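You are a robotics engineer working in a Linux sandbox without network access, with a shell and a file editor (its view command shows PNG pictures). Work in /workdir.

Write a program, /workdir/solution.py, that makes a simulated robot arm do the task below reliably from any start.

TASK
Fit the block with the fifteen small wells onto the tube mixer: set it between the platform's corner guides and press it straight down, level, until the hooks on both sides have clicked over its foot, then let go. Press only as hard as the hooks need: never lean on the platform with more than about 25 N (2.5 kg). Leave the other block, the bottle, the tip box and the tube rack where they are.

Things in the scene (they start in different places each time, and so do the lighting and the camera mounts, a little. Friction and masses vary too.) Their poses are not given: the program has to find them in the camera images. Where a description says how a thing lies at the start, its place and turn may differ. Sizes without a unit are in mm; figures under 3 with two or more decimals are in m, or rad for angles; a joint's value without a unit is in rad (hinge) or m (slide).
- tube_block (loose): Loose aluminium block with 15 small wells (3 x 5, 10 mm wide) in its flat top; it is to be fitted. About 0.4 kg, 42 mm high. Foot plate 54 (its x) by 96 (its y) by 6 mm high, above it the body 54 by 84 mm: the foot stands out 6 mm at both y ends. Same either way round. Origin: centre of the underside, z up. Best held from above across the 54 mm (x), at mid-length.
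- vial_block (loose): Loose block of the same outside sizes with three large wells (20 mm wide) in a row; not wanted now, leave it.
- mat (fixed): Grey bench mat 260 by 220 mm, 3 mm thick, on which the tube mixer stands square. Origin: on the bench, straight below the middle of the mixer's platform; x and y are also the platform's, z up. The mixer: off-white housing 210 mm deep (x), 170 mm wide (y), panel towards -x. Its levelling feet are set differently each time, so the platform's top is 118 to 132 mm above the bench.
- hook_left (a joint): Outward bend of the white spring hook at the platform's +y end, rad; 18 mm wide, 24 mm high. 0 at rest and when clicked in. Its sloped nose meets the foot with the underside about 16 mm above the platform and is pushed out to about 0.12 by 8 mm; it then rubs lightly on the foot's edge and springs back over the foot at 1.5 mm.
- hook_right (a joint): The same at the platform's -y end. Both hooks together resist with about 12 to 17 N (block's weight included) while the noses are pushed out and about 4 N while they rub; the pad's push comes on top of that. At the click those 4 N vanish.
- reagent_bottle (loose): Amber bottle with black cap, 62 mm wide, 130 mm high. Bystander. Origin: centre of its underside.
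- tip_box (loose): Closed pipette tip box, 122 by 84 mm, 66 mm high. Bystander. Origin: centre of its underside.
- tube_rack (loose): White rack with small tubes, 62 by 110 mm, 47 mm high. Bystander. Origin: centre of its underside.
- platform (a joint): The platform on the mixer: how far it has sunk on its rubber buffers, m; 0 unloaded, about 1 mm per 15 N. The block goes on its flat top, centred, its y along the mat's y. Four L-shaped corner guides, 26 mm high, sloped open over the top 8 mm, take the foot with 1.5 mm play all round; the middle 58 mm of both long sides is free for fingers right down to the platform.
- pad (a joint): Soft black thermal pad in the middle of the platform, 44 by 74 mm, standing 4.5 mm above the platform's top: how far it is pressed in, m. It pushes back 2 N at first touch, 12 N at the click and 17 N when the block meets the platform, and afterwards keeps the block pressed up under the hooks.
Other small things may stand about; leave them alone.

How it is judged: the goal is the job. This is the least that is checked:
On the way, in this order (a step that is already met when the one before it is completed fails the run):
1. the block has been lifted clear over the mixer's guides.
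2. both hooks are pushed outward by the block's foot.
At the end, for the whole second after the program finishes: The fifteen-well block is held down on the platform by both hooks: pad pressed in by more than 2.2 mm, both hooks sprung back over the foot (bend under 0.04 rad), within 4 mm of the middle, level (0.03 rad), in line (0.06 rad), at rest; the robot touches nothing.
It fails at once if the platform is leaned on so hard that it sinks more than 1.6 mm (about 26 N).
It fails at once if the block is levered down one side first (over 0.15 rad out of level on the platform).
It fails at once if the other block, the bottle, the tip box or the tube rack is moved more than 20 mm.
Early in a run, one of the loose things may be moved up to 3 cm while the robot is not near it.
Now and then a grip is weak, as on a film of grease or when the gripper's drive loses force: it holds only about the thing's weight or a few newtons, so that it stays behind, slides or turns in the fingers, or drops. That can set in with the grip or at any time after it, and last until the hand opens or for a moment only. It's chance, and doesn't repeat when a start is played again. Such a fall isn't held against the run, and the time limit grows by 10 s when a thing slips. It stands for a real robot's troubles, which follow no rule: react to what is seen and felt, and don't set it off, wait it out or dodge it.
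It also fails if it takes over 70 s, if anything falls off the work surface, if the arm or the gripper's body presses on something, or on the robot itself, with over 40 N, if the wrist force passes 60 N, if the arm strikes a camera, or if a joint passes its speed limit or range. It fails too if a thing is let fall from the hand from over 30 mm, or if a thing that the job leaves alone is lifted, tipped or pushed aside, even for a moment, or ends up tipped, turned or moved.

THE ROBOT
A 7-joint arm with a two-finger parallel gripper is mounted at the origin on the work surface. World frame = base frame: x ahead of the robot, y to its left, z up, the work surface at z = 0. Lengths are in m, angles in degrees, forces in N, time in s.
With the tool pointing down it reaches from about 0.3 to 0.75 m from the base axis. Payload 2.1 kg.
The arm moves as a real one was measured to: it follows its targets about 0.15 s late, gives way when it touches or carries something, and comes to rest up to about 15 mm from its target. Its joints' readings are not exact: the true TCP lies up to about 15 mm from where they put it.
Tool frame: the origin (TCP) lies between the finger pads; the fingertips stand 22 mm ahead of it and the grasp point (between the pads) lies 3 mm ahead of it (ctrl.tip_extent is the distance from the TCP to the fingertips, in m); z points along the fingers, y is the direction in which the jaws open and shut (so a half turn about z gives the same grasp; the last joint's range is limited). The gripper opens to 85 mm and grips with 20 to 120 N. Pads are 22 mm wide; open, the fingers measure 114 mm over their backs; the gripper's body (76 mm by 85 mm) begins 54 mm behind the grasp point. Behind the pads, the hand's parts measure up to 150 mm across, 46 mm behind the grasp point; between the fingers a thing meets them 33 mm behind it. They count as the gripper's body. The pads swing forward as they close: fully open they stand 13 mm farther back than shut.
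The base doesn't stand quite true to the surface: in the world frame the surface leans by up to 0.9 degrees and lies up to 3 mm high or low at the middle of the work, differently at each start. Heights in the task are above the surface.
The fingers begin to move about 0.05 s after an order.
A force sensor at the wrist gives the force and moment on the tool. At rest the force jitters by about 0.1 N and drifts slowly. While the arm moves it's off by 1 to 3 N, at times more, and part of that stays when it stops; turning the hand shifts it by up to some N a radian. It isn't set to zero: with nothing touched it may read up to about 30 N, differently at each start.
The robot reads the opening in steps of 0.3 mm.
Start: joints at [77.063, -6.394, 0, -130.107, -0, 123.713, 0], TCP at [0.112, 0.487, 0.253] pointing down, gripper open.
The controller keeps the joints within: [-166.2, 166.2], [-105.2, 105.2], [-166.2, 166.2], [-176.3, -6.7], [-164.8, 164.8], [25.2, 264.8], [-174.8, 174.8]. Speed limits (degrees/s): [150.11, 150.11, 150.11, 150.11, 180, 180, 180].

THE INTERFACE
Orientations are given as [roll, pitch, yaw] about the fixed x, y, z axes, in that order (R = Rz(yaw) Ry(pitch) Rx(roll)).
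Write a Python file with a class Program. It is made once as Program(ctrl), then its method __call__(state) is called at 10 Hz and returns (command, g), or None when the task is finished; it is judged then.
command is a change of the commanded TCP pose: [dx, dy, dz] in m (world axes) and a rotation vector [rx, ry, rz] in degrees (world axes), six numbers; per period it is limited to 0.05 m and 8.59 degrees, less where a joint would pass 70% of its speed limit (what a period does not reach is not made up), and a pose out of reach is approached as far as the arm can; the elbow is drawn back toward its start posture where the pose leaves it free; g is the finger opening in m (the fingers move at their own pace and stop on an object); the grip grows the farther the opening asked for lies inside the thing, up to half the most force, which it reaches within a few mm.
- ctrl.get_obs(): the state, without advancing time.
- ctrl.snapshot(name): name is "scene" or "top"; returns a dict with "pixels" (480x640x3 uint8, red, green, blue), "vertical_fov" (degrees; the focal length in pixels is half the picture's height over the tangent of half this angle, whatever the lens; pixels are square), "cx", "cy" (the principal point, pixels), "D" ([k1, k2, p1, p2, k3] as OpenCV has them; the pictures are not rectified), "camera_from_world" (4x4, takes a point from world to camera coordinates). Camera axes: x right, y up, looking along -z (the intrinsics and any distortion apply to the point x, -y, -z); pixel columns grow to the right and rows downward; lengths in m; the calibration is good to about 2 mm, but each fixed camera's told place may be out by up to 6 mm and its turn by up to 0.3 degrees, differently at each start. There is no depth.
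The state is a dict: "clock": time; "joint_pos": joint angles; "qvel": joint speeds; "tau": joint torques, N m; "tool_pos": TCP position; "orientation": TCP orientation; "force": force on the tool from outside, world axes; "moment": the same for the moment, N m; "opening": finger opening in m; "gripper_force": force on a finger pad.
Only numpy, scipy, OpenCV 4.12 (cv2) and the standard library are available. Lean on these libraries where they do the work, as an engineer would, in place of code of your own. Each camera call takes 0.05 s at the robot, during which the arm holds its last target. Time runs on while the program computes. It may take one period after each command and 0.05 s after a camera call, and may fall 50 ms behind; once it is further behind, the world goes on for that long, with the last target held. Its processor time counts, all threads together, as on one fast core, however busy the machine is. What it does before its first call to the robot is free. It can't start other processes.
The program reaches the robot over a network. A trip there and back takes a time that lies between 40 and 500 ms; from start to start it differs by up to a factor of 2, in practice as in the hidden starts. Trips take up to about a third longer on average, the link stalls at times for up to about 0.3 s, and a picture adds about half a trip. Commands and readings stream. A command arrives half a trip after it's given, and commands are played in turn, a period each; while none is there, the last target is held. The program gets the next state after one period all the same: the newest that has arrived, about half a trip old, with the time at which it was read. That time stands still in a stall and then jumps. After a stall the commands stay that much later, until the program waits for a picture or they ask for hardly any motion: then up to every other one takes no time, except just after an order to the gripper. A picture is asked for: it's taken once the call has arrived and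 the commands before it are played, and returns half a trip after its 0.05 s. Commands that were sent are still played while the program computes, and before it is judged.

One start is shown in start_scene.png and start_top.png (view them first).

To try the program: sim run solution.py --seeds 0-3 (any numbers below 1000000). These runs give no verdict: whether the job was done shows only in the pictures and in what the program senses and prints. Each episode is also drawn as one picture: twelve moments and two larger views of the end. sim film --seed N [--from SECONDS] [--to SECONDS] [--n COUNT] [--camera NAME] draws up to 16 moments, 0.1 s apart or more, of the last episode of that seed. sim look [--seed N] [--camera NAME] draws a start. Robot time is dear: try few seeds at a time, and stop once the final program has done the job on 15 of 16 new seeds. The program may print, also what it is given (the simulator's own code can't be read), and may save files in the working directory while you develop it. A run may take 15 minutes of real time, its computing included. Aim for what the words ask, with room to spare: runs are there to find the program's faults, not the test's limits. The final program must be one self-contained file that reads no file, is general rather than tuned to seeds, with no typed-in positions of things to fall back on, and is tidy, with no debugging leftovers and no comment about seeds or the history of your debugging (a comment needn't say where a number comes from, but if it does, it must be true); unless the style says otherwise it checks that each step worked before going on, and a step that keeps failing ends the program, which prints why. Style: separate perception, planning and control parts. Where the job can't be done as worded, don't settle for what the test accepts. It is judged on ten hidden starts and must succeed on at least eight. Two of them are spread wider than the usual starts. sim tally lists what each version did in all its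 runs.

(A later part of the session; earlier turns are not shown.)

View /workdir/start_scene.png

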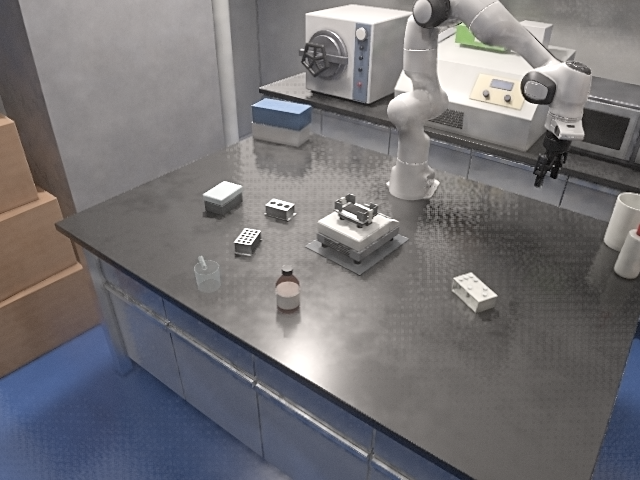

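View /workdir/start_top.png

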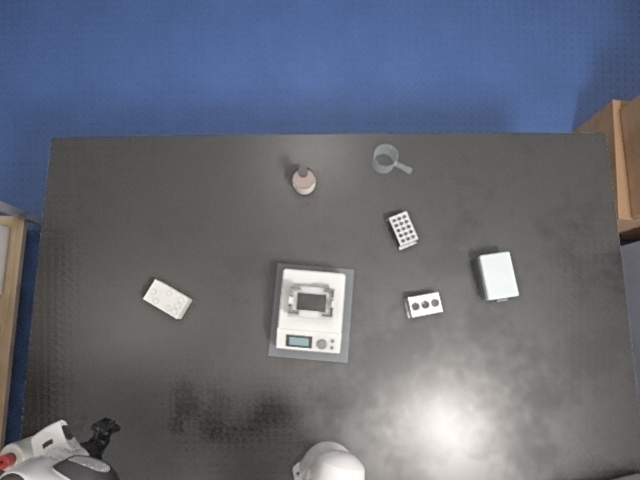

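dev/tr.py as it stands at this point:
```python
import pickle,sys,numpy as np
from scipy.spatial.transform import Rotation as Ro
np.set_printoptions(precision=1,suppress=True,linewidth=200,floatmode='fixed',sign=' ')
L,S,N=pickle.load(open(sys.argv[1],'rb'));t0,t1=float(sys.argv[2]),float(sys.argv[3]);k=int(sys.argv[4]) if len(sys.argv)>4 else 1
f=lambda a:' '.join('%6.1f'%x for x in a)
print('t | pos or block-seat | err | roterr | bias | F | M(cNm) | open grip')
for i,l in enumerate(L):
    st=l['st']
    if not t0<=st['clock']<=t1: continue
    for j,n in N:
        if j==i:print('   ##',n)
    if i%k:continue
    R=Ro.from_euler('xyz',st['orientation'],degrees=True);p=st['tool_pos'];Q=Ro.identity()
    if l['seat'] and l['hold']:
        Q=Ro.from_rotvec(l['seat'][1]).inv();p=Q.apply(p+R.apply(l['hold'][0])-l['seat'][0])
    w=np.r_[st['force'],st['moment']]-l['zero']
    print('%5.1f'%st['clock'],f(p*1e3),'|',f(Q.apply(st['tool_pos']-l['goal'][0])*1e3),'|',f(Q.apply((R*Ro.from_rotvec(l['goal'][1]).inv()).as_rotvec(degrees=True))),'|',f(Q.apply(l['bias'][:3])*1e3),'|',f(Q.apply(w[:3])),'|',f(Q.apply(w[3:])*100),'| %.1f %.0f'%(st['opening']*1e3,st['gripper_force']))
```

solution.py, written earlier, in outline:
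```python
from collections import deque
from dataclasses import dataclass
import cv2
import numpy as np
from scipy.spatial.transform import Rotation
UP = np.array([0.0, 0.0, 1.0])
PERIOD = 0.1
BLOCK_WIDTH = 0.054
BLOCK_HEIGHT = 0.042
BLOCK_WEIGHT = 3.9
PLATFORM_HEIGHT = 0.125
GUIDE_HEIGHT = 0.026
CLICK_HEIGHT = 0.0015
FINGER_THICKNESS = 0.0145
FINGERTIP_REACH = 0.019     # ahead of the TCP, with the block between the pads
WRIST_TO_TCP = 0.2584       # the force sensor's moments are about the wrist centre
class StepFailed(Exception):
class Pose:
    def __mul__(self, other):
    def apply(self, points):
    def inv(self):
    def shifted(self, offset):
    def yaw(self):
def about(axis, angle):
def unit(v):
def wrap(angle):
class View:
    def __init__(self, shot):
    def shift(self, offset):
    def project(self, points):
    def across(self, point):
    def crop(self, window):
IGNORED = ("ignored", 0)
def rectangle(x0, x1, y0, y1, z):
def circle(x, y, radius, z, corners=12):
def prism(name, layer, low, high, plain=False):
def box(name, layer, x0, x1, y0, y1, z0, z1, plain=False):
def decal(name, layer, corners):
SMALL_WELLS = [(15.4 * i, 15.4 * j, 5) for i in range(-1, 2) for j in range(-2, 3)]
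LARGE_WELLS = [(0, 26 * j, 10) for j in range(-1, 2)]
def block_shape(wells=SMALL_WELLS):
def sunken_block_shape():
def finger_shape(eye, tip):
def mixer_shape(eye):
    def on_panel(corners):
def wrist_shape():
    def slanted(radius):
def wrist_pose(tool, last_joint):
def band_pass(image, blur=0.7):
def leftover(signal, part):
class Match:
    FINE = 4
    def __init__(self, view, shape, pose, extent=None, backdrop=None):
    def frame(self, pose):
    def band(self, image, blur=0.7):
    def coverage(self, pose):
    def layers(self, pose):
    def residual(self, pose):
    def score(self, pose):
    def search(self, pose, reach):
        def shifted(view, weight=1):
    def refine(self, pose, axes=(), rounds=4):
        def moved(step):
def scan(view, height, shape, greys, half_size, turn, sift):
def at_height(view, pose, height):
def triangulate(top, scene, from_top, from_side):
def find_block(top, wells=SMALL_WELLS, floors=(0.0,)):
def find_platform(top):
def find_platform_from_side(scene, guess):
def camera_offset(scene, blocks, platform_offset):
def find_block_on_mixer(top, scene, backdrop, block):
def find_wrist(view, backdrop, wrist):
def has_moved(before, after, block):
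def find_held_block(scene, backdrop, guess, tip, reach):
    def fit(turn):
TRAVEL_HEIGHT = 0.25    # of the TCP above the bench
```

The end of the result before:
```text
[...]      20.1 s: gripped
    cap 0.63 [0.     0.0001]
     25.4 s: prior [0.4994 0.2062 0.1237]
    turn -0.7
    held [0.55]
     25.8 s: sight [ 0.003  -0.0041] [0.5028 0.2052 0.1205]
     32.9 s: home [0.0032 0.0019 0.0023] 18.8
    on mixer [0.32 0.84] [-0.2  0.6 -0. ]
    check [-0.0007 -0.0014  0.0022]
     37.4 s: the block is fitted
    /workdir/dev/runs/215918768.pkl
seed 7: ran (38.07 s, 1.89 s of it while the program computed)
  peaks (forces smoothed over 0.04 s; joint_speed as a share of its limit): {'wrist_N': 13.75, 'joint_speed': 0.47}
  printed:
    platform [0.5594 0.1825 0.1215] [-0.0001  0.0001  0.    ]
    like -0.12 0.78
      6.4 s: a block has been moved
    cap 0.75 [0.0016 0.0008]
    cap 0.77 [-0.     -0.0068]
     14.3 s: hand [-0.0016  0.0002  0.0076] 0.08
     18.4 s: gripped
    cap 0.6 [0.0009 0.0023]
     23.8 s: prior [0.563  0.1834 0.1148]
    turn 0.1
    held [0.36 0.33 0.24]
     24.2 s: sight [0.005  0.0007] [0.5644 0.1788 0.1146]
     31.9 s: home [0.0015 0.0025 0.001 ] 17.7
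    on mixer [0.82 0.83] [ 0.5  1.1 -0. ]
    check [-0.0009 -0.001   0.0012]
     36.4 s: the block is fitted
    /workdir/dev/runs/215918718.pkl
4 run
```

```bash
cd /workdir/dev; cat > st.py <<'E'
import pickle,glob,re,sys,numpy as np
sys.path.insert(0,'..');from solution import *
np.set_printoptions(precision=1,suppress=True,linewidth=200,floatmode='fixed',sign=' ')
for f in sorted(glob.glob('runs/*.pkl')):
    L,S,N=pickle.load(open(f,'rb'));g=lambda t:[np.array(x.split(),float) for x in re.findall(r'\[([^\]]*)\]',t)]
    pr=[g(t)[0] for i,t in N if t.startswith('prior')];h=[i for i,t in N if t.startswith('home')];gi=[i for i,t in N if t.startswith('gripped')]
    if not(pr and h):print(f,'--');continue
    i=h[0];l=L[i];a=Arm(l['st']).pose;p=a.apply(l['hold'][0])+[0,0,.0013];Q=Rotation.from_rotvec(l['seat'][1]).inv();gp=Arm(L[gi[0]]['st']).pose
    F=[x['st']['force'][2]-x['zero'][2] for x in L[i-30:i+8]]
    print(f[-13:],'true-prior',Q.apply(p-pr[0])*1e3,'true-est',Q.apply(p-l['seat'][0])*1e3,'yaw pick %4.0f place %4.0f'%(np.degrees(gp.yaw),np.degrees(a.yaw)),'grip',gp.p*1e3,'Fmax %.1f'%max(F),'t %.1f'%L[-1]['st']['clock'],'2nd',round(S[3][3]['clock'],1))
E
python3 st.py; python3 tr.py runs/215920579.pkl 15 35 2; cd ..; sim film --seed 5 --from 2.2 --to 5.2 --n 16 --camera scene
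```

View /workdir/pics/part_0_5.png

```text
215918718.pkl true-prior [ 3.2 -1.6  2.1] true-est [ 1.1  2.7  2.3] yaw pick   78 place   81 grip [ 460.5 -218.6   26.6] Fmax 18.2 t 36.0 2nd 3.2
215918757.pkl true-prior [ 4.9 -7.5  1.3] true-est [ 0.5  0.9  1.7] yaw pick   -0 place   83 grip [ 528.9 -185.3   23.9] Fmax 18.5 t 35.8 2nd 3.0
215918768.pkl true-prior [ 6.5  1.3  0.4] true-est [ 3.1  2.1  3.6] yaw pick  100 place   86 grip [ 620.6 -148.9   28.6] Fmax 19.8 t 36.8 2nd 3.5
215920579.pkl true-prior [-8.4  2.8  2.2] true-est [-2.6 -2.0  4.2] yaw pick  -25 place -105 grip [ 598.2 -212.7   31.9] Fmax 19.1 t 37.7 2nd 3.4
t | pos or block-seat | err | roterr | bias | F | M(cNm) | open grip
 15.4  588.2 -207.6  120.9 |   -2.8    3.3    9.2 |    0.5   -0.9   -0.3 |   12.4  -10.2    2.1 |   -5.3    0.9   -1.8 |    5.5   14.7   -2.0 | 75.3 0
 15.6  588.2 -207.6  120.9 |   -4.7    3.5   26.1 |    0.5   -0.9   -0.3 |   12.4  -10.2    2.1 |   -5.3    0.8   -1.7 |    4.9   13.5   -1.8 | 75.3 0
 15.8  587.6 -206.7  118.4 |   -6.9    4.4   37.6 |    0.7   -0.7   -0.3 |   12.4  -10.2    2.1 |   -5.8    1.3   -1.2 |    5.9   14.9   -2.2 | 75.3 0
 16.0  587.2 -206.2  106.5 |   -7.6    4.9   28.0 |    0.8   -0.5   -0.3 |   12.4  -10.2    2.1 |   -5.6    0.5   -1.7 |    4.5   12.9   -0.6 | 75.3 0
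 16.2  588.1 -206.0   85.5 |   -6.7    5.2    7.0 |    0.8   -0.4   -0.3 |   12.4  -10.2    2.1 |   -5.9    1.3   -2.4 |    5.9   12.2   -2.1 | 75.3 0
 16.4  590.1 -206.3   80.0 |   -4.7    4.9    1.5 |    0.8   -0.6   -0.3 |   14.1  -11.8    1.5 |   -5.6    1.0   -1.5 |    5.5   14.6   -1.7 | 75.3 0
 16.6  591.3 -206.4   80.9 |   -3.5    4.7    2.4 |    0.9   -0.8   -0.3 |   15.3  -13.3    0.8 |   -5.0    1.0   -1.7 |    4.8   12.2   -1.8 | 75.3 0
 16.8  591.5 -206.7   81.1 |   -3.3    4.5    2.6 |    0.9   -0.8   -0.2 |   16.4  -14.8    0.0 |   -5.3    1.0   -1.6 |    5.1   14.7   -1.6 | 75.3 0
 17.0  593.0 -208.3   81.5 |   -1.8    2.9    2.9 |    0.6   -0.8    0.2 |   17.0  -15.8   -1.0 |   -5.2    1.0   -1.5 |    5.5   14.3   -1.8 | 75.3 0
 17.2  594.7 -210.1   80.1 |   -0.1    1.1    1.6 |    0.2   -0.7    0.6 |   17.2  -16.3   -1.6 |   -5.2    0.8   -1.7 |    5.8   11.8   -1.9 | 75.3 0
 17.4  596.2 -211.5   79.0 |    1.4   -0.4    0.4 |   -0.0   -0.7    0.9 |   16.9  -16.3   -1.8 |   -5.2    1.0   -1.8 |    7.8   13.5   -1.3 | 75.3 0
 17.6  597.2 -212.4   78.1 |    2.4   -1.2   -0.5 |   -0.2   -0.6    1.1 |   16.2  -16.0   -1.7 |   -5.2    1.3   -1.6 |    8.4   12.8   -1.8 | 75.3 0
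 17.8  597.9 -213.0   77.3 |    3.1   -1.8   -1.2 |   -0.3   -0.6    1.3 |   15.2  -15.4   -1.4 |   -5.3    1.1   -1.4 |    7.9   13.3   -2.8 | 75.3 0
 18.0  598.0 -213.0   77.2 |    3.2   -1.8   -1.4 |   -0.3   -0.6    1.1 |   14.2  -14.8   -1.0 |   -5.2    1.3   -1.6 |    7.8   13.2   -2.3 | 75.3 0
 18.2  598.1 -212.8   77.1 |    3.3   -1.6   -1.4 |   -0.3   -0.6    0.7 |   13.1  -14.3   -0.5 |   -5.0    1.1   -1.6 |    7.4   13.5   -1.9 | 75.3 0
 18.4  598.2 -212.6   77.1 |    3.4   -1.4    4.2 |   -0.3   -0.6    0.4 |   12.1  -13.8   -0.5 |   -0.1   -0.1    0.0 |   -0.2   -0.3    0.2 | 75.3 0
 18.6  598.2 -212.4   77.0 |    3.4   -1.2    9.8 |   -0.3   -0.6    0.0 |   11.0  -13.4   -0.5 |   -0.1   -0.1   -0.1 |   -0.3   -0.9    0.0 | 75.3 0
 18.8  597.7 -212.1   76.4 |    2.9   -0.9   14.8 |   -0.2   -0.5   -0.1 |   10.0  -13.1   -0.5 |   -0.0   -0.1    0.2 |   -0.6   -0.9    0.9 | 75.3 0
 19.0  594.9 -211.2   69.2 |    0.1   -0.0   13.2 |    0.1    0.1   -0.3 |    9.8  -13.0   -0.5 |    0.1    0.2    0.3 |   -1.7   -1.8    0.4 | 75.3 0
 19.2  592.4 -210.4   63.2 |   -2.3    0.8   12.9 |    0.2    0.6   -0.3 |   10.3  -13.2   -0.5 |   -0.3    0.3    0.2 |   -1.5   -3.6   -0.3 | 75.3 0
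 19.4  590.6 -209.8   58.8 |   -4.2    1.3   14.1 |    0.4    1.0   -0.3 |   11.5  -13.6   -0.5 |   -0.3   -0.1    0.1 |   -2.8   -3.9    1.1 | 75.3 0
 19.6  588.2 -209.0   52.9 |   -6.6    2.1   13.9 |    0.6    1.5   -0.2 |   13.4  -14.2   -0.5 |    0.0   -0.3    0.5 |   -2.2   -4.2    0.1 | 75.3 0
 19.8  587.8 -209.0   48.8 |   -7.0    2.2   15.4 |    0.6    1.7   -0.2 |   15.6  -14.9   -0.5 |   -0.5    0.2    0.1 |   -1.8   -5.8    0.8 | 75.3 0
 20.0  589.4 -209.6   42.3 |   -5.4    1.6   11.7 |    0.4    1.3   -0.1 |   17.5  -15.5   -0.5 |    0.5   -0.1   -0.2 |   -3.0   -4.8    0.5 | 75.3 0
 20.2  591.6 -210.3   36.3 |   -3.2    0.8    5.8 |    0.2    0.8   -0.0 |   18.7  -15.8   -0.5 |    0.2    0.4    0.4 |   -1.7   -3.4    0.9 | 75.3 0
 20.4  593.7 -211.0   31.2 |   -1.1    0.1    0.6 |    0.0    0.3    0.0 |   19.1  -15.9   -1.0 |    0.2    0.1   -0.4 |   -0.7   -3.0    0.0 | 75.3 0
 20.6  595.8 -211.7   30.8 |    1.0   -0.5    0.2 |   -0.1   -0.0    0.0 |   19.1  -15.9   -1.0 |   -0.0   -0.1    0.1 |   -0.3   -1.5   -0.3 | 75.3 0
 20.8  596.7 -212.5   31.3 |    1.9   -1.4    0.7 |   -0.2   -0.2    0.1 |   19.1  -15.9   -1.0 |   -0.3   -0.5    0.7 |   -5.7    1.6   -0.7 | 60.0 0
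   ## gripped
 21.0  598.2 -212.7   31.9 |    3.4   -1.6   -1.8 |   -0.3   -0.4    0.1 |   19.1  -15.9   -1.0 |    0.1   -0.1   -0.9 |   -4.5   -3.1    1.6 | 53.2 69
 21.2  598.2 -212.7   31.8 |    3.4   -1.6  -24.6 |   -0.3   -0.4    0.1 |   19.1  -15.9   -1.0 |   -0.6    0.1    2.4 |   -1.8   32.0    0.4 | 53.2 69
 21.4  598.3 -212.7   31.9 |    3.5   -1.6  -62.6 |   -0.3   -0.4    0.1 |   19.1  -15.9   -1.0 |   -1.2    0.4    2.0 |    3.7   46.7   -0.9 | 53.2 69
 21.6  600.8 -213.4   34.5 |    6.1   -2.3 -105.7 |   -0.4   -0.7    0.1 |   19.1  -15.9   -1.0 |   -1.0   -0.1   -5.5 |    2.5    9.9    0.4 | 53.2 69
 21.8  610.3 -216.2   63.3 |   15.5   -5.0 -122.8 |   -0.8   -2.2    0.2 |   19.1  -15.9   -1.0 |   -0.5    0.3   -5.5 |   -1.7    4.1   -0.6 | 53.2 68
 22.0  611.6 -216.2  110.7 |   16.8   -5.0 -113.4 |   -0.7   -2.4    0.2 |   19.1  -15.9   -1.0 |    0.5    1.3   -3.3 |   -0.2    7.6    0.1 | 53.2 68
 22.2  609.3 -215.1  164.1 |   14.5   -4.0  -82.7 |   -0.6   -2.3    0.2 |   19.1  -15.9   -1.0 |    0.4    0.9   -4.9 |   -0.6    9.3    0.2 | 53.2 68
 22.4  -91.2  267.6   41.2 |  -13.8    2.7  -48.9 |   -0.1    2.4    1.0 |  -22.5   10.5   -1.0 |   -0.5   -0.4   -3.6 |    3.4   -9.1    0.1 | 53.2 68
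 22.6  -89.9  267.4   74.2 |  -14.0   23.5  -15.8 |   -0.0    2.3    6.8 |  -22.5   10.5   -1.0 |    0.2   -0.2   -2.5 |    4.2   -8.2    0.1 | 53.2 68
 22.8  -88.9  266.9   83.7 |  -17.3   58.9   -6.0 |    0.1    2.1   16.7 |  -22.5   10.5   -1.0 |    0.1    0.6   -3.3 |    8.3   -2.6    0.2 | 53.2 68
 23.0  -88.4  255.2   83.2 |  -25.2   92.2   -6.1 |   -0.0    1.9   26.5 |  -22.5   10.5   -1.0 |    0.0    0.7   -3.7 |   21.2   -6.8    0.5 | 53.2 68
 23.2  -88.6  219.9   82.6 |  -38.1  104.6   -6.4 |   -0.1    1.7   32.7 |  -22.5   10.5   -1.0 |    0.3   -0.7   -2.8 |   12.3   -1.3    1.0 | 53.2 68
 23.4  -83.6  174.2   80.2 |  -49.2  103.6   -8.4 |   -0.1    1.3   35.3 |  -22.5   10.5   -1.0 |   -0.6   -0.2   -4.3 |    8.0    5.1    2.3 | 53.2 68
 23.6  -75.1  138.0   79.9 |  -56.9  104.2   -8.4 |   -0.1    1.0   37.1 |  -22.5   10.5   -1.0 |   -0.9   -0.1   -4.7 |    6.5    7.6    2.8 | 53.2 68
 23.8  -54.3   78.9   80.5 |  -49.0   69.8   -7.6 |   -0.0    0.5   28.1 |  -22.5   10.5   -1.0 |   -2.4   -0.4   -2.4 |    3.3   10.0    4.4 | 53.2 68
 24.0  -36.6   40.8   80.1 |  -36.5   40.7   -7.9 |    0.0    0.2   18.9 |  -22.5   10.5   -1.0 |   -1.7   -2.1   -3.6 |    0.1   11.7    4.7 | 53.2 68
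 24.2  -20.3   11.2   80.0 |  -20.3   11.1   -0.3 |    0.2   -0.1    8.3 |  -22.5   10.5   -1.0 |   -1.1   -0.9   -4.2 |   -0.2   11.0    5.5 | 53.2 68
 24.4  -11.4   -2.1   80.0 |  -11.5   -2.3   14.2 |    0.3   -0.2    2.3 |  -22.5   10.5   -1.0 |   -1.4   -0.5   -4.4 |   -2.9   10.6    5.9 | 53.2 68
 24.6   -8.5   -1.6   77.6 |   -8.7   -1.8   19.6 |    0.4   -0.5    0.6 |  -22.5   10.5   -1.0 |   -1.3   -0.1   -3.7 |    3.7   20.8    5.3 | 53.2 68
 24.8   -3.0    1.0   67.8 |   -3.6    0.6    9.8 |    0.7   -1.1    0.4 |  -22.5   10.5   -1.0 |   -1.4    0.2   -3.3 |    6.1   15.8    6.5 | 53.2 68
 25.0   -2.0    1.4   54.8 |   -2.6    1.1   -3.2 |    0.6   -1.1    0.3 |  -22.1   10.3   -0.5 |   -1.7    0.8   -4.8 |    5.2   18.3    6.0 | 53.2 68
 25.2   -3.1    1.2   51.8 |   -3.7    0.9   -6.2 |    0.6   -1.0    0.3 |  -21.0   10.0    1.4 |   -1.4   -0.2   -3.7 |    3.7   21.8    6.7 | 53.2 68
 25.4   -3.4    1.2   51.9 |   -4.0    0.8   -6.1 |    0.6   -0.9    0.3 |  -19.7    9.7    3.4 |   -0.9    0.1   -4.0 |    5.3   16.9    6.0 | 53.2 68
 25.6   -4.4    0.8   52.2 |   -4.8    0.5   -5.8 |    0.5   -0.7    0.2 |  -18.3    9.6    5.3 |   -1.1    0.1   -3.7 |    4.6   17.2    6.2 | 53.2 68
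   ## prior [0.5861 0.0671 0.1256]
   ## sight [ 0.008  -0.0019] [0.5905 0.061  0.1237]
 25.8   -2.9   -5.7   56.2 |   -5.3   -1.0   -3.3 |    0.4   -0.5    0.1 |  -17.4    9.5    6.2 |   -1.5    0.2   -4.1 |    5.3   18.7    6.3 | 53.2 68
 26.9   -0.1   -5.9   60.4 |   -0.5   -5.2    7.0 |    0.2    0.0    0.0 |  -17.4    9.5    6.2 |   -1.0   -0.1   -4.0 |    5.5   14.8    6.3 | 53.2 68
 27.1   -0.2   -5.3   59.9 |   -0.2   -5.5    9.9 |    0.2    0.0   -0.0 |  -17.0    9.6    6.2 |    0.1   -0.2    0.2 |   -1.6   -0.1    0.1 | 53.2 68
 27.3   -0.2   -1.3   55.9 |   -0.1   -1.4    9.9 |    0.3    0.1   -0.4 |  -16.7   10.0    6.2 |    0.2    0.0    0.1 |    1.5    0.2   -0.5 | 53.2 68
 27.5    0.2    1.3   52.3 |    0.3    1.1   10.3 |    0.3    0.2   -0.6 |  -16.8    9.7    6.2 |   -0.3    0.3    0.1 |    0.8   -0.1    0.9 | 53.2 68
 27.7    1.1    1.6   49.5 |    1.2    1.5   11.5 |    0.3    0.2   -0.6 |  -17.1    9.3    6.2 |   -0.1    0.3    0.2 |    0.7   -0.3    0.6 | 53.2 68
 27.9    1.9    1.9   46.1 |    2.1    1.8   12.1 |    0.2    0.3   -0.6 |  -17.7    8.7    6.2 |   -0.0    0.1    0.7 |    0.0   -1.9    0.8 | 53.2 68
 28.1    1.8    1.8   42.2 |    1.9    1.7   12.2 |    0.2    0.3   -0.6 |  -18.3    8.2    6.2 |    0.2    0.1    0.0 |    0.2   -2.3    0.0 | 53.2 68
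 28.3    1.1    1.5   37.8 |    1.2    1.3    9.4 |    0.2    0.2   -0.6 |  -18.8    7.7    6.2 |   -0.3    0.5    0.3 |   -0.1    0.2    1.2 | 53.2 68
 28.4    0.6    1.3   34.8 |    0.7    1.1    8.6 |    0.2    0.2   -0.6 |  -19.1    7.4    6.2 |   -0.4   -0.0    0.2 |    0.8    0.1    0.5 | 53.2 68
 28.7    0.0    1.0   31.5 |    0.1    0.8    7.5 |    0.2    0.2   -0.5 |  -19.2    7.1    6.2 |   -0.1    0.5    0.5 |    0.4   -0.3    0.7 | 53.2 68
 28.9   -0.2    0.9   30.1 |   -0.1    0.7    8.3 |    0.2    0.2   -0.5 |  -19.1    6.9    6.2 |   -0.3    0.1    0.4 |    1.8   -0.6    1.2 | 53.2 68
 29.1   -0.4    0.8   27.7 |   -0.4    0.6    8.1 |    0.3    0.1   -0.5 |  -19.1    6.6    6.2 |   -0.2   -0.2    0.3 |   -1.0    0.0    0.7 | 53.2 68
 29.3   -1.1    0.3   26.0 |   -1.0    0.2    8.6 |    0.2    0.2   -0.4 |  -18.8    6.5    6.2 |   -0.1   -0.0    0.6 |  -11.5    4.0    1.0 | 53.2 68
 29.4   -1.5   -0.1   25.0 |   -1.4   -0.2    9.8 |    0.2    0.2   -0.2 |  -18.4    6.6    6.2 |   -0.4   -1.1    1.4 |  -21.8    4.9    4.2 | 53.2 68
 29.7   -2.1   -0.9   23.3 |   -1.9   -1.0   10.3 |    0.2    0.3    0.0 |  -17.8    6.8    6.2 |   -0.7   -1.2    1.7 |  -32.2    9.5    4.4 | 53.2 69
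 29.9   -2.8   -1.5   21.6 |   -2.5   -1.5   10.8 |    0.1    0.4    0.3 |  -17.2    7.2    6.2 |   -1.6   -1.1    2.2 |  -36.3   29.4    9.0 | 53.2 69
 30.1   -3.0   -1.6   18.9 |   -2.6   -1.6   10.3 |    0.1    0.4    0.4 |  -16.5    7.6    6.2 |   -1.1   -1.8    2.0 |  -46.7   27.7    5.3 | 53.2 69
 30.3   -3.0   -1.9   17.8 |   -2.5   -1.6   11.4 |    0.0    0.4    0.4 |  -15.9    7.8    6.2 |   -1.5   -2.4    2.6 |  -52.9   37.4    6.9 | 53.2 69
 30.5   -3.0   -2.3   16.4 |   -2.4   -1.8   12.2 |   -0.1    0.4    0.3 |  -15.3    7.9    6.2 |   -1.9   -3.2    3.1 |  -67.3   42.6    8.7 | 53.2 69
 30.7   -3.0   -2.6   15.4 |   -2.3   -1.9   13.4 |   -0.2    0.4    0.3 |  -14.8    8.2    6.2 |   -1.7   -2.7    4.5 |  -63.2   45.9    9.4 | 53.2 69
 30.9   -3.0   -2.7   14.7 |   -2.1   -1.8   14.9 |   -0.2    0.4    0.2 |  -14.4    8.5    6.2 |   -2.0   -2.6    5.4 |  -60.1   48.6    8.4 | 53.2 69
 31.1   -2.9   -2.8   13.8 |   -1.9   -1.7   16.2 |   -0.2    0.4    0.2 |  -14.0    8.8    6.2 |   -2.0   -2.5    6.8 |  -61.5   48.9    9.9 | 53.2 69
 31.3   -2.9   -2.9   13.3 |   -1.8   -1.6   17.9 |   -0.2    0.3    0.2 |  -13.7    9.0    6.2 |   -2.0   -2.3    8.0 |  -63.2   47.3    9.9 | 53.2 69
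 31.5   -2.9   -2.5   10.3 |   -1.6   -1.2   17.1 |   -0.2    0.3    0.2 |  -13.5    9.4    6.2 |   -2.4   -0.9    7.2 |  -47.1   59.4   12.6 | 53.2 69
 31.7   -2.9   -2.2    6.5 |   -1.5   -0.8   15.5 |   -0.2    0.1    0.1 |  -13.4    9.4    6.2 |   -1.9   -2.2    8.2 |  -39.4   52.7   11.2 | 53.2 69
 31.9   -2.9   -2.2    6.5 |   -1.4   -0.7   17.7 |   -0.2    0.1    0.1 |  -13.1    9.5    6.2 |   -1.8   -1.7    8.5 |  -36.0   49.5   11.3 | 53.2 69
 32.1   -2.8   -2.2    6.3 |   -1.2   -0.5   19.7 |   -0.3    0.1    0.1 |  -13.0    9.5    6.2 |   -2.1   -2.1    9.6 |  -38.9   62.5   12.4 | 53.2 69
 32.3   -2.8   -1.9    4.5 |   -1.1   -0.2   19.9 |   -0.3    0.1    0.1 |  -12.8    9.5    6.2 |   -1.2   -1.1   11.7 |   -8.1   44.5   20.2 | 53.2 70
 32.5   -2.8   -1.9    4.4 |   -1.0   -0.2   21.9 |   -0.4    0.1    0.1 |  -12.5    9.6    6.2 |   -1.1   -1.1   12.2 |   -7.2   42.8   20.0 | 53.2 70
 32.7   -2.7   -1.9    4.0 |   -0.8   -0.1   23.3 |   -0.5    0.1    0.1 |  -12.5    9.6    6.2 |   -1.7   -1.0   13.4 |   -1.3   55.9   19.6 | 53.2 70
 32.9   -2.7   -1.9    3.3 |   -0.7   -0.1   23.6 |   -0.6    0.0    0.1 |  -12.3    9.6    6.2 |   -1.2   -0.5   15.1 |   15.0   52.7   18.6 | 53.2 70
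 33.1   -2.6   -2.0    3.1 |   -0.7   -0.1   24.2 |   -0.7    0.0    0.1 |  -12.2    9.6    6.2 |   -1.2    0.1   16.6 |   32.1   53.8   19.4 | 53.2 70
 33.2   -2.6   -2.0    3.0 |   -0.6   -0.1   24.7 |   -0.8    0.0    0.1 |  -12.1    9.6    6.2 |   -1.4    0.2   17.2 |   39.8   56.2   17.7 | 53.2 70
   ## home [0.003  0.0013 0.0029] 17.8
 33.5   -2.6   -2.0    2.9 |   -0.5   -0.2   12.8 |   -0.8    0.0    0.1 |  -12.1    9.7    6.2 |   -1.4    0.3   17.8 |   51.4   62.8   14.3 | 53.2 70
 33.7   -2.5   -2.2    2.3 |   -0.4   -0.5    9.5 |   -0.6    0.1    0.4 |  -12.1    9.7    6.2 |   -0.9    0.4   19.1 |   66.6   52.0   -5.6 | 53.2 70
 33.8   -2.7   -2.2    2.5 |   -0.5   -0.5    6.9 |   -0.6    0.1    0.4 |  -12.1    9.7    6.2 |    0.3    0.8   17.3 |   75.7    9.3   -9.3 | 53.2 70
 34.1   -2.9   -2.3    3.1 |   -0.7   -0.6    5.4 |   -0.6    0.2    0.5 |  -12.1    9.7    6.2 |    1.7    1.5   12.3 |   84.9  -29.3   -6.7 | 53.2 70
 34.3   -2.9   -2.3    3.2 |   -0.7   -0.6    3.9 |   -0.6    0.2    0.5 |  -12.1    9.7    6.2 |    1.9    1.5   11.7 |   86.2  -32.3   -7.1 | 53.2 69
 34.5   -3.0   -2.4    3.5 |   -0.8   -0.7    3.0 |   -0.6    0.2    0.5 |  -12.1    9.7    6.2 |    2.0    1.5    9.4 |   91.8  -34.4   -7.2 | 53.2 69
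 34.6   -3.0   -2.4    3.7 |   -0.8   -0.7    2.3 |   -0.6    0.2    0.5 |  -12.1    9.7    6.2 |    1.6    1.3    8.2 |   91.9  -23.7   -8.6 | 53.2 69
 34.9   -3.0   -2.4    3.9 |   -0.8   -0.7    2.5 |   -0.6    0.2    0.5 |  -12.1    9.7    6.2 |    1.2    1.1    6.7 |   91.1  -10.9   -9.4 | 53.2 69
picture: /workdir/pics/part_1_5.png
```

```text
The path /workdir/pics/part_0_5.png does not exist. Please provide a valid path.
```

View /workdir/pics/part_1_5.png

```bash
cd /workdir/dev; python3 - <<'E'
import pickle,glob,sys;sys.path.insert(0,'..')
from solution import *
np.set_printoptions(suppress=True)
for f in sorted(glob.glob('runs/*')):
    L,S,N=pickle.load(open(f,'rb'));print(f)
    for s in [s for s in S if s[1]=='top'][:3]:
        print(round(s[3]['clock'],1),s[3]['tool_pos'].round(2),end=' ');find_block(View(s[2]))
E
for f in 215918718 215918757 215918768; do python3 tr.py runs/$f.pkl 29 34.2 2 | cut -c1-27,75-170; done
```

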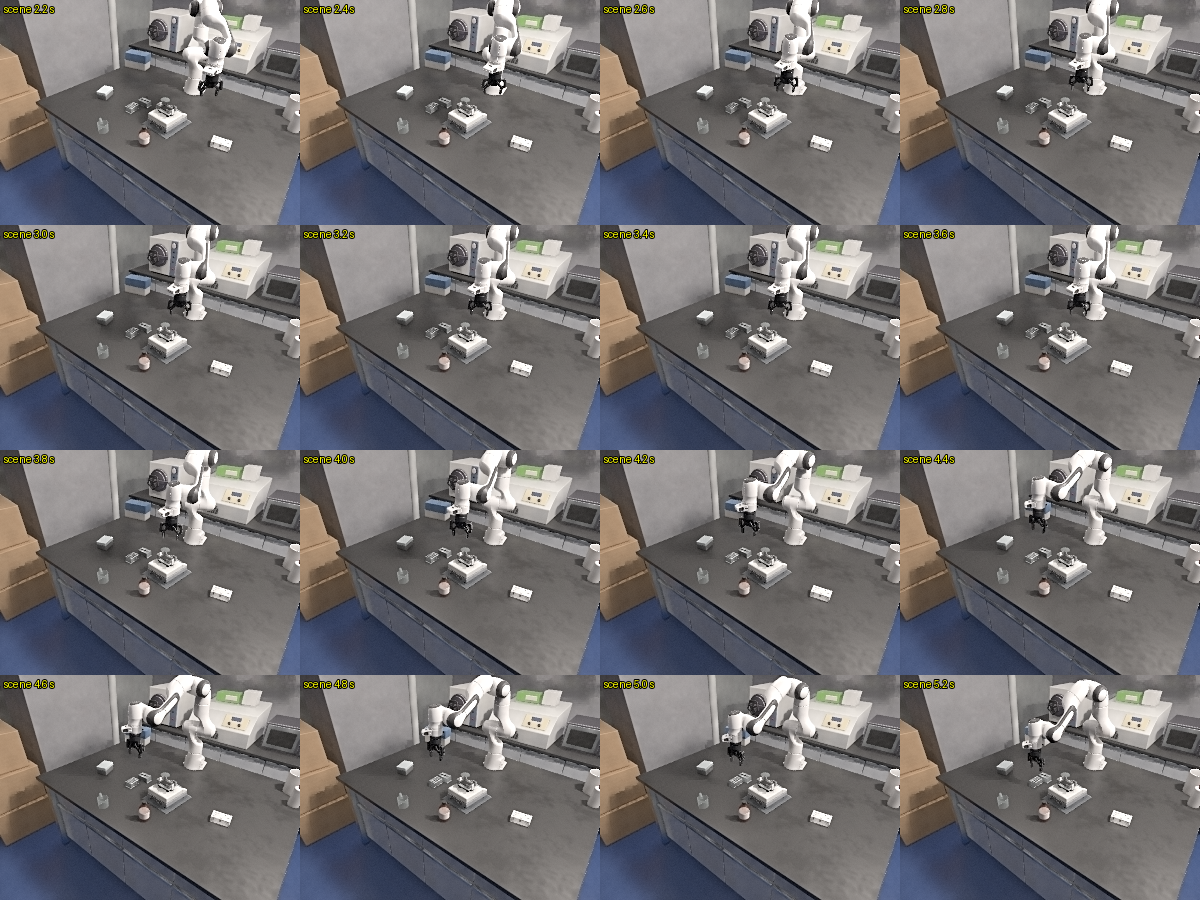

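```text
runs/215918718.pkl
0.3 [0.11 0.49 0.25] block 0.88 0.93 [ 0.4706 -0.2097  0.    ] -12.6
3.2 [0.47 0.11 0.25] block 0.87 0.92 [ 0.4706 -0.2096 -0.    ] -12.6
10.1 [0.32 0.37 0.25] block 0.87 0.93 [ 0.4567 -0.2171 -0.0001] -12.7
runs/215918757.pkl
0.5 [0.11 0.49 0.25] block 0.85 0.93 [ 0.5503 -0.1929  0.0001] -91.1
3.0 [0.46 0.11 0.25] block 0.85 0.92 [ 0.5503 -0.1929  0.0001] -91.0
10.0 [0.36 0.32 0.25] block 0.79 0.93 [ 0.5245 -0.1813 -0.0002] -90.8
runs/215918768.pkl
0.5 [0.11 0.49 0.25] block 0.84 0.94 [ 0.5935 -0.1451  0.0002] 10.3
3.5 [0.46 0.15 0.25] block 0.83 0.92 [ 0.5936 -0.1451  0.0002] 10.5
10.9 [0.28 0.39 0.25] block 0.85 0.92 [ 0.6171 -0.1478 -0.    ] 10.3
runs/215920579.pkl
0.6 [0.11 0.49 0.25] block 0.84 0.84 [ 0.5722 -0.2022 -0.0001] 65.3
3.4 [0.46 0.12 0.25] block 0.86 0.86 [ 0.5722 -0.2021 -0.0001] 65.3
10.7 [0.37 0.3  0.25] block 0.83 0.83 [ 0.5901 -0.2109  0.0002] 65.1
t | pos or block-seat | err
 29.1    1.3    3.0   12.2     0.3   -1.9    7.5 |    0.7    2.9    8.7 |   58.6  -14.2    2.5 | 53.2 68
 29.3    1.3    3.0   11.6    -0.1   -2.0    7.5 |    0.5    2.6    9.8 |   58.1  -10.9    1.3 | 53.2 68
 29.5    1.3    3.0   11.0    -0.3   -2.2    7.5 |    0.8    2.7   11.6 |   53.3   -9.9    1.8 | 53.2 68
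 29.7    1.3    2.7    7.4    -0.4   -2.2    7.5 |    3.0    3.3    4.3 |   83.8  -77.8   12.3 | 53.2 68
 29.9    1.3    2.8    2.9    -0.7   -2.4    7.5 |   -0.7    1.0   11.3 |   15.4    0.1    8.7 | 53.2 68
 30.1    1.3    2.8    2.8    -1.1   -2.7    7.5 |   -1.0    1.1   11.6 |   18.3    4.3    6.0 | 53.2 69
 30.3    1.3    2.8    2.8    -1.4   -2.8    7.5 |   -0.3    1.3   12.1 |   29.4  -13.7    3.7 | 53.2 69
 30.5    1.2    2.8    2.7    -1.7   -2.9    7.5 |    0.4    1.6   12.8 |   38.8  -30.8    5.3 | 53.2 69
 30.7    1.2    2.7    2.5    -1.9   -3.0    7.5 |    0.7    2.0   13.5 |   45.3  -42.1    4.1 | 53.2 69
 30.9    1.1    2.7    2.0    -2.2   -3.0    7.5 |    0.7    1.6   14.5 |   43.3  -40.0    2.8 | 53.2 69
 31.1    1.1    2.7    1.7    -2.4   -3.0    7.5 |    0.8    1.4   15.1 |   40.4  -42.2    2.6 | 53.2 69
 31.3    1.1    2.7    1.4    -2.6   -3.1    7.5 |    0.7    1.4   16.1 |   40.1  -42.2    1.4 | 53.2 69
 31.5    1.1    2.7    1.2    -2.8   -3.1    7.5 |    0.7    1.4   16.7 |   40.0  -42.5    1.2 | 53.2 69
 31.7    1.1    2.7    1.1    -3.1   -3.2    7.5 |    0.5    1.5   17.3 |   38.8  -40.8   -1.2 | 53.2 69
   ## home [0.0015 0.0025 0
 31.9    1.1    2.7    1.0    -3.2   -3.2    7.5 |    0.7    1.3   17.7 |   40.1  -42.5   -2.0 | 53.2 69
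 32.1    1.0    2.7    1.0    -3.2   -3.2    7.5 |    0.7    1.2   18.2 |   41.7  -44.2   -1.4 | 53.2 69
 32.3    1.4    2.9    2.4    -3.2   -3.2    7.5 |   -3.8   -0.7   13.6 |  -23.5   83.7   -1.9 | 53.2 69
 32.5    1.5    2.9    2.8    -3.2   -3.2    7.5 |   -3.6   -0.4   12.4 |  -23.2   75.3   -2.0 | 53.2 69
 32.7    1.5    2.9    3.0    -3.2   -3.2    7.5 |   -3.2   -0.6   10.8 |  -13.6   65.4   -0.4 | 53.2 69
 32.9    1.5    2.9    3.1    -3.2   -3.2    7.5 |   -2.8   -0.5    9.6 |   -9.6   56.4   -0.3 | 53.2 69
 33.1    1.5    2.9    3.3    -3.2   -3.2    7.5 |   -2.6   -0.3    8.3 |   -4.2   48.2   -1.6 | 53.2 69
 33.3    1.5    2.9    3.4    -3.2   -3.2    7.5 |   -2.4   -0.2    7.4 |   -0.4   43.2   -2.1 | 53.2 68
 33.5    1.6    2.3    3.2    -3.2   -3.2    7.5 |    0.2   -0.0    4.6 |   -2.4   -0.2    0.3 | 67.5 0
 33.7    1.9    1.6    3.2    -3.2   -3.2    7.5 |    0.1   -0.1    4.5 |   -3.6    1.6    1.1 | 69.8 0
 33.9    1.8    1.7    3.2    -3.2   -3.2    7.5 |   -0.1   -0.2    4.2 |   -3.5    2.1    0.8 | 69.8 0
 34.1    1.8    1.8    3.2    -3.2   -3.2    7.5 |    0.1   -0.2    4.3 |   -2.7    2.4   -0.6 | 69.8 0
t | pos or block-seat | err
 29.0    1.2    0.9   11.4    14.5  -12.0    5.8 |   -0.5    1.7    9.0 |   42.0   14.7    0.0 | 53.2 67
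 29.3    1.3    0.9   10.8    14.1  -11.9    5.8 |   -0.6    1.7   10.7 |   42.5   14.9    0.2 | 53.2 67
 29.5    1.4    0.9   10.2    13.7  -11.8    5.8 |   -0.9    1.7   12.5 |   41.5   22.8   -0.5 | 53.2 68
 29.6    0.8    0.7    6.7    13.5  -11.6    5.8 |    1.7    2.5    3.9 |   65.4  -54.1    9.8 | 53.2 67
 29.9    0.9    0.8    2.0    12.8  -11.7    5.8 |   -3.8    0.2   13.2 |   15.2   91.1    4.3 | 53.2 68
 30.1    0.9    0.8    1.9    12.0  -11.8    5.8 |   -3.0    0.4   13.4 |   17.7   69.2    3.9 | 53.2 68
 30.2    0.8    0.8    1.9    11.3  -11.8    5.8 |   -2.1    0.7   13.4 |   26.5   41.7    3.7 | 53.2 68
 30.4    0.7    0.8    1.8    10.9  -11.7    5.8 |   -0.6    1.4   13.6 |   39.8    2.4    3.9 | 53.2 68
 30.5    0.7    0.8    1.8    10.5  -11.5    5.8 |   -0.1    1.5   13.6 |   41.8   -7.6    3.3 | 53.2 68
 30.9    0.7    0.8    1.4    10.1  -11.4    5.8 |    0.2    1.3   14.9 |   36.7  -14.2   13.1 | 53.2 68
 31.1    0.6    0.8    1.1     9.7  -11.3    5.8 |    0.6    1.2   15.4 |   31.5  -20.1   15.8 | 53.2 68
 31.2    0.6    0.8    0.9     9.4  -11.1    5.8 |    0.7    1.1   16.1 |   27.5  -23.6   20.7 | 53.2 68
 31.4    0.6    0.9    0.7     9.1  -11.1    5.8 |    1.1    0.9   16.9 |   23.8  -25.7   25.4 | 53.2 68
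 31.6    0.6    0.9    0.5     8.9  -11.0    5.8 |    1.2    0.6   17.3 |   18.5  -30.0   29.0 | 53.2 68
   ## home [0.0007 0.0008 0
 31.8    0.5    0.9    0.4     8.8  -11.0    5.8 |    1.3    0.6   18.0 |   15.7  -34.6   33.2 | 53.2 69
 32.1    0.5    0.9    0.3     8.8  -11.0    5.8 |    1.4    0.6   18.3 |   14.7  -39.4   36.5 | 53.2 69
 32.2    0.7    0.9    0.4     8.8  -11.0    5.8 |    0.2    0.1   17.0 |    1.7   -1.1   38.5 | 53.2 69
 32.4    1.1    1.0    1.7     8.8  -11.0    5.8 |   -2.7   -0.6   13.4 |  -23.0   75.3   23.7 | 53.2 68
 32.6    1.2    1.0    2.3     8.8  -11.0    5.8 |   -2.1   -0.7   10.8 |  -26.3   56.9   22.5 | 53.2 68
 32.8    1.3    1.0    2.4     8.8  -11.0    5.8 |   -1.6   -0.3    9.3 |  -23.1   47.5   21.5 | 53.2 68
 33.1    1.3    1.0    2.6     8.8  -11.0    5.8 |   -1.2   -0.3    8.1 |  -23.3   35.5   21.0 | 53.2 68
 33.2    1.3    1.1    2.7     8.8  -11.0    5.8 |   -0.7   -0.3    7.1 |  -25.7   25.3   21.2 | 53.2 68
 33.4    1.3    1.1    2.8     8.8  -11.0    5.8 |   -0.6   -0.2    6.4 |  -23.4   20.0   20.6 | 53.2 68
 33.7    1.1    0.8    2.7     8.8  -11.0    5.8 |   -0.0   -0.3    3.3 |   -1.5    3.3   -0.1 | 69.8 0
 33.8    1.1    0.8    2.6     8.8  -11.0    5.8 |    0.0   -0.2    3.4 |   -0.4    2.6   -0.8 | 69.8 0
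 33.9    1.1    0.8    2.6     8.8  -11.0    5.8 |    0.0   -0.2    3.6 |   -1.1    3.5   -1.2 | 69.8 0
t | pos or block-seat | err
 29.1    3.3    1.5   21.7     2.2   -0.5    5.4 |    1.7    0.9    2.4 |   10.5  -49.7    8.2 | 53.2 67
 29.3    3.8    1.9   19.9     1.5   -1.0    5.4 |    2.2    0.9    2.0 |   26.7  -73.1   11.2 | 53.2 67
 29.5    3.8    2.5   17.2     0.9   -1.5    5.4 |    2.7    1.8    2.9 |   34.8  -73.1   13.4 | 53.2 67
 29.7    3.7    2.5   16.6     0.4   -1.9    5.4 |    2.8    2.2    3.5 |   47.4  -75.2   11.6 | 53.2 67
 29.8    3.7    2.4   15.8    -0.0   -2.3    5.4 |    2.7    2.1    4.7 |   47.7  -77.6   13.4 | 53.2 67
 30.1    3.6    2.3   14.9    -0.4   -2.5    5.4 |    2.8    2.7    6.2 |   52.3  -78.8   12.9 | 53.2 67
 30.3    3.6    2.3   14.1    -0.7   -2.7    5.4 |    2.6    2.7    7.8 |   56.8  -77.1   11.0 | 53.2 67
 30.4    3.5    2.2   13.4    -0.9   -2.8    5.4 |    2.4    2.7    8.8 |   56.8  -74.7   12.4 | 53.2 67
 30.7    3.4    2.2   12.7    -1.1   -2.8    5.4 |    2.4    2.8   10.3 |   56.3  -68.4    9.5 | 53.6 67
 30.8    3.4    2.2   12.2    -1.2   -2.7    5.4 |    2.5    2.9   11.7 |   55.6  -64.7    9.0 | 53.6 67
 31.1    3.3    2.1    9.7    -1.1   -2.5    5.4 |    4.0    3.1    5.3 |   87.7 -110.8    7.1 | 53.2 67
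 31.3    3.3    2.0    3.8    -1.3   -2.7    5.4 |   -1.4    1.4   12.6 |   64.3   12.4    1.8 | 53.6 68
 31.4    3.3    2.1    3.8    -1.7   -2.8    5.4 |   -0.9    1.0   12.7 |   47.7   -6.3    1.6 | 53.6 68
 31.6    3.3    2.0    3.8    -2.1   -2.8    5.4 |   -1.1    1.2   12.5 |   55.0   -2.0    0.4 | 53.6 68
 31.9    3.2    2.0    3.6    -2.5   -2.8    5.4 |   -0.5    1.6   13.6 |   66.4  -14.5    0.9 | 53.6 68
 32.0    3.2    2.0    3.4    -2.8   -2.6    5.4 |    0.1    2.2   14.0 |   78.2  -33.9    0.2 | 53.6 68
 32.3    3.2    2.0    3.0    -3.1   -2.4    5.4 |   -0.3    1.6   15.2 |   71.3  -26.0   -2.3 | 53.6 68
 32.5    3.1    2.0    2.7    -3.5   -2.3    5.4 |   -0.3    1.9   16.3 |   58.8  -26.4   -1.9 | 53.6 68
 32.7    3.1    2.1    2.4    -3.8   -2.1    5.4 |   -0.4    1.2   17.5 |   45.5  -19.9   -0.6 | 53.6 68
   ## home [0.0032 0.0019 0
 32.9    3.1    2.1    2.3    -4.0   -2.1    5.4 |   -0.9    1.0   18.8 |   32.5  -14.0    0.0 | 53.6 68
 33.1    3.0    2.1    2.2    -4.0   -2.1    5.4 |   -1.0    0.5   19.6 |   22.9  -10.7    0.4 | 53.6 68
 33.3    3.2    2.2    2.7    -4.0   -2.1    5.4 |   -1.7    0.3   15.8 |    4.8   17.0   -0.5 | 53.6 68
 33.5    3.4    2.3    4.1    -4.0   -2.1    5.4 |   -2.1   -0.3   12.5 |   -5.9   33.2   -0.0 | 53.6 68
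 33.7    3.4    2.3    4.3    -4.0   -2.1    5.4 |   -2.8   -0.5   10.8 |  -12.9   48.1    1.5 | 53.2 67
 33.9    3.5    2.4    4.4    -4.0   -2.1    5.4 |   -2.8   -0.7    9.4 |  -15.3   51.8    1.5 | 53.2 67
 34.1    3.5    2.4    4.6    -4.0   -2.1    5.4 |   -2.7   -0.5    8.2 |  -15.6   50.0    0.7 | 53.2 67
```

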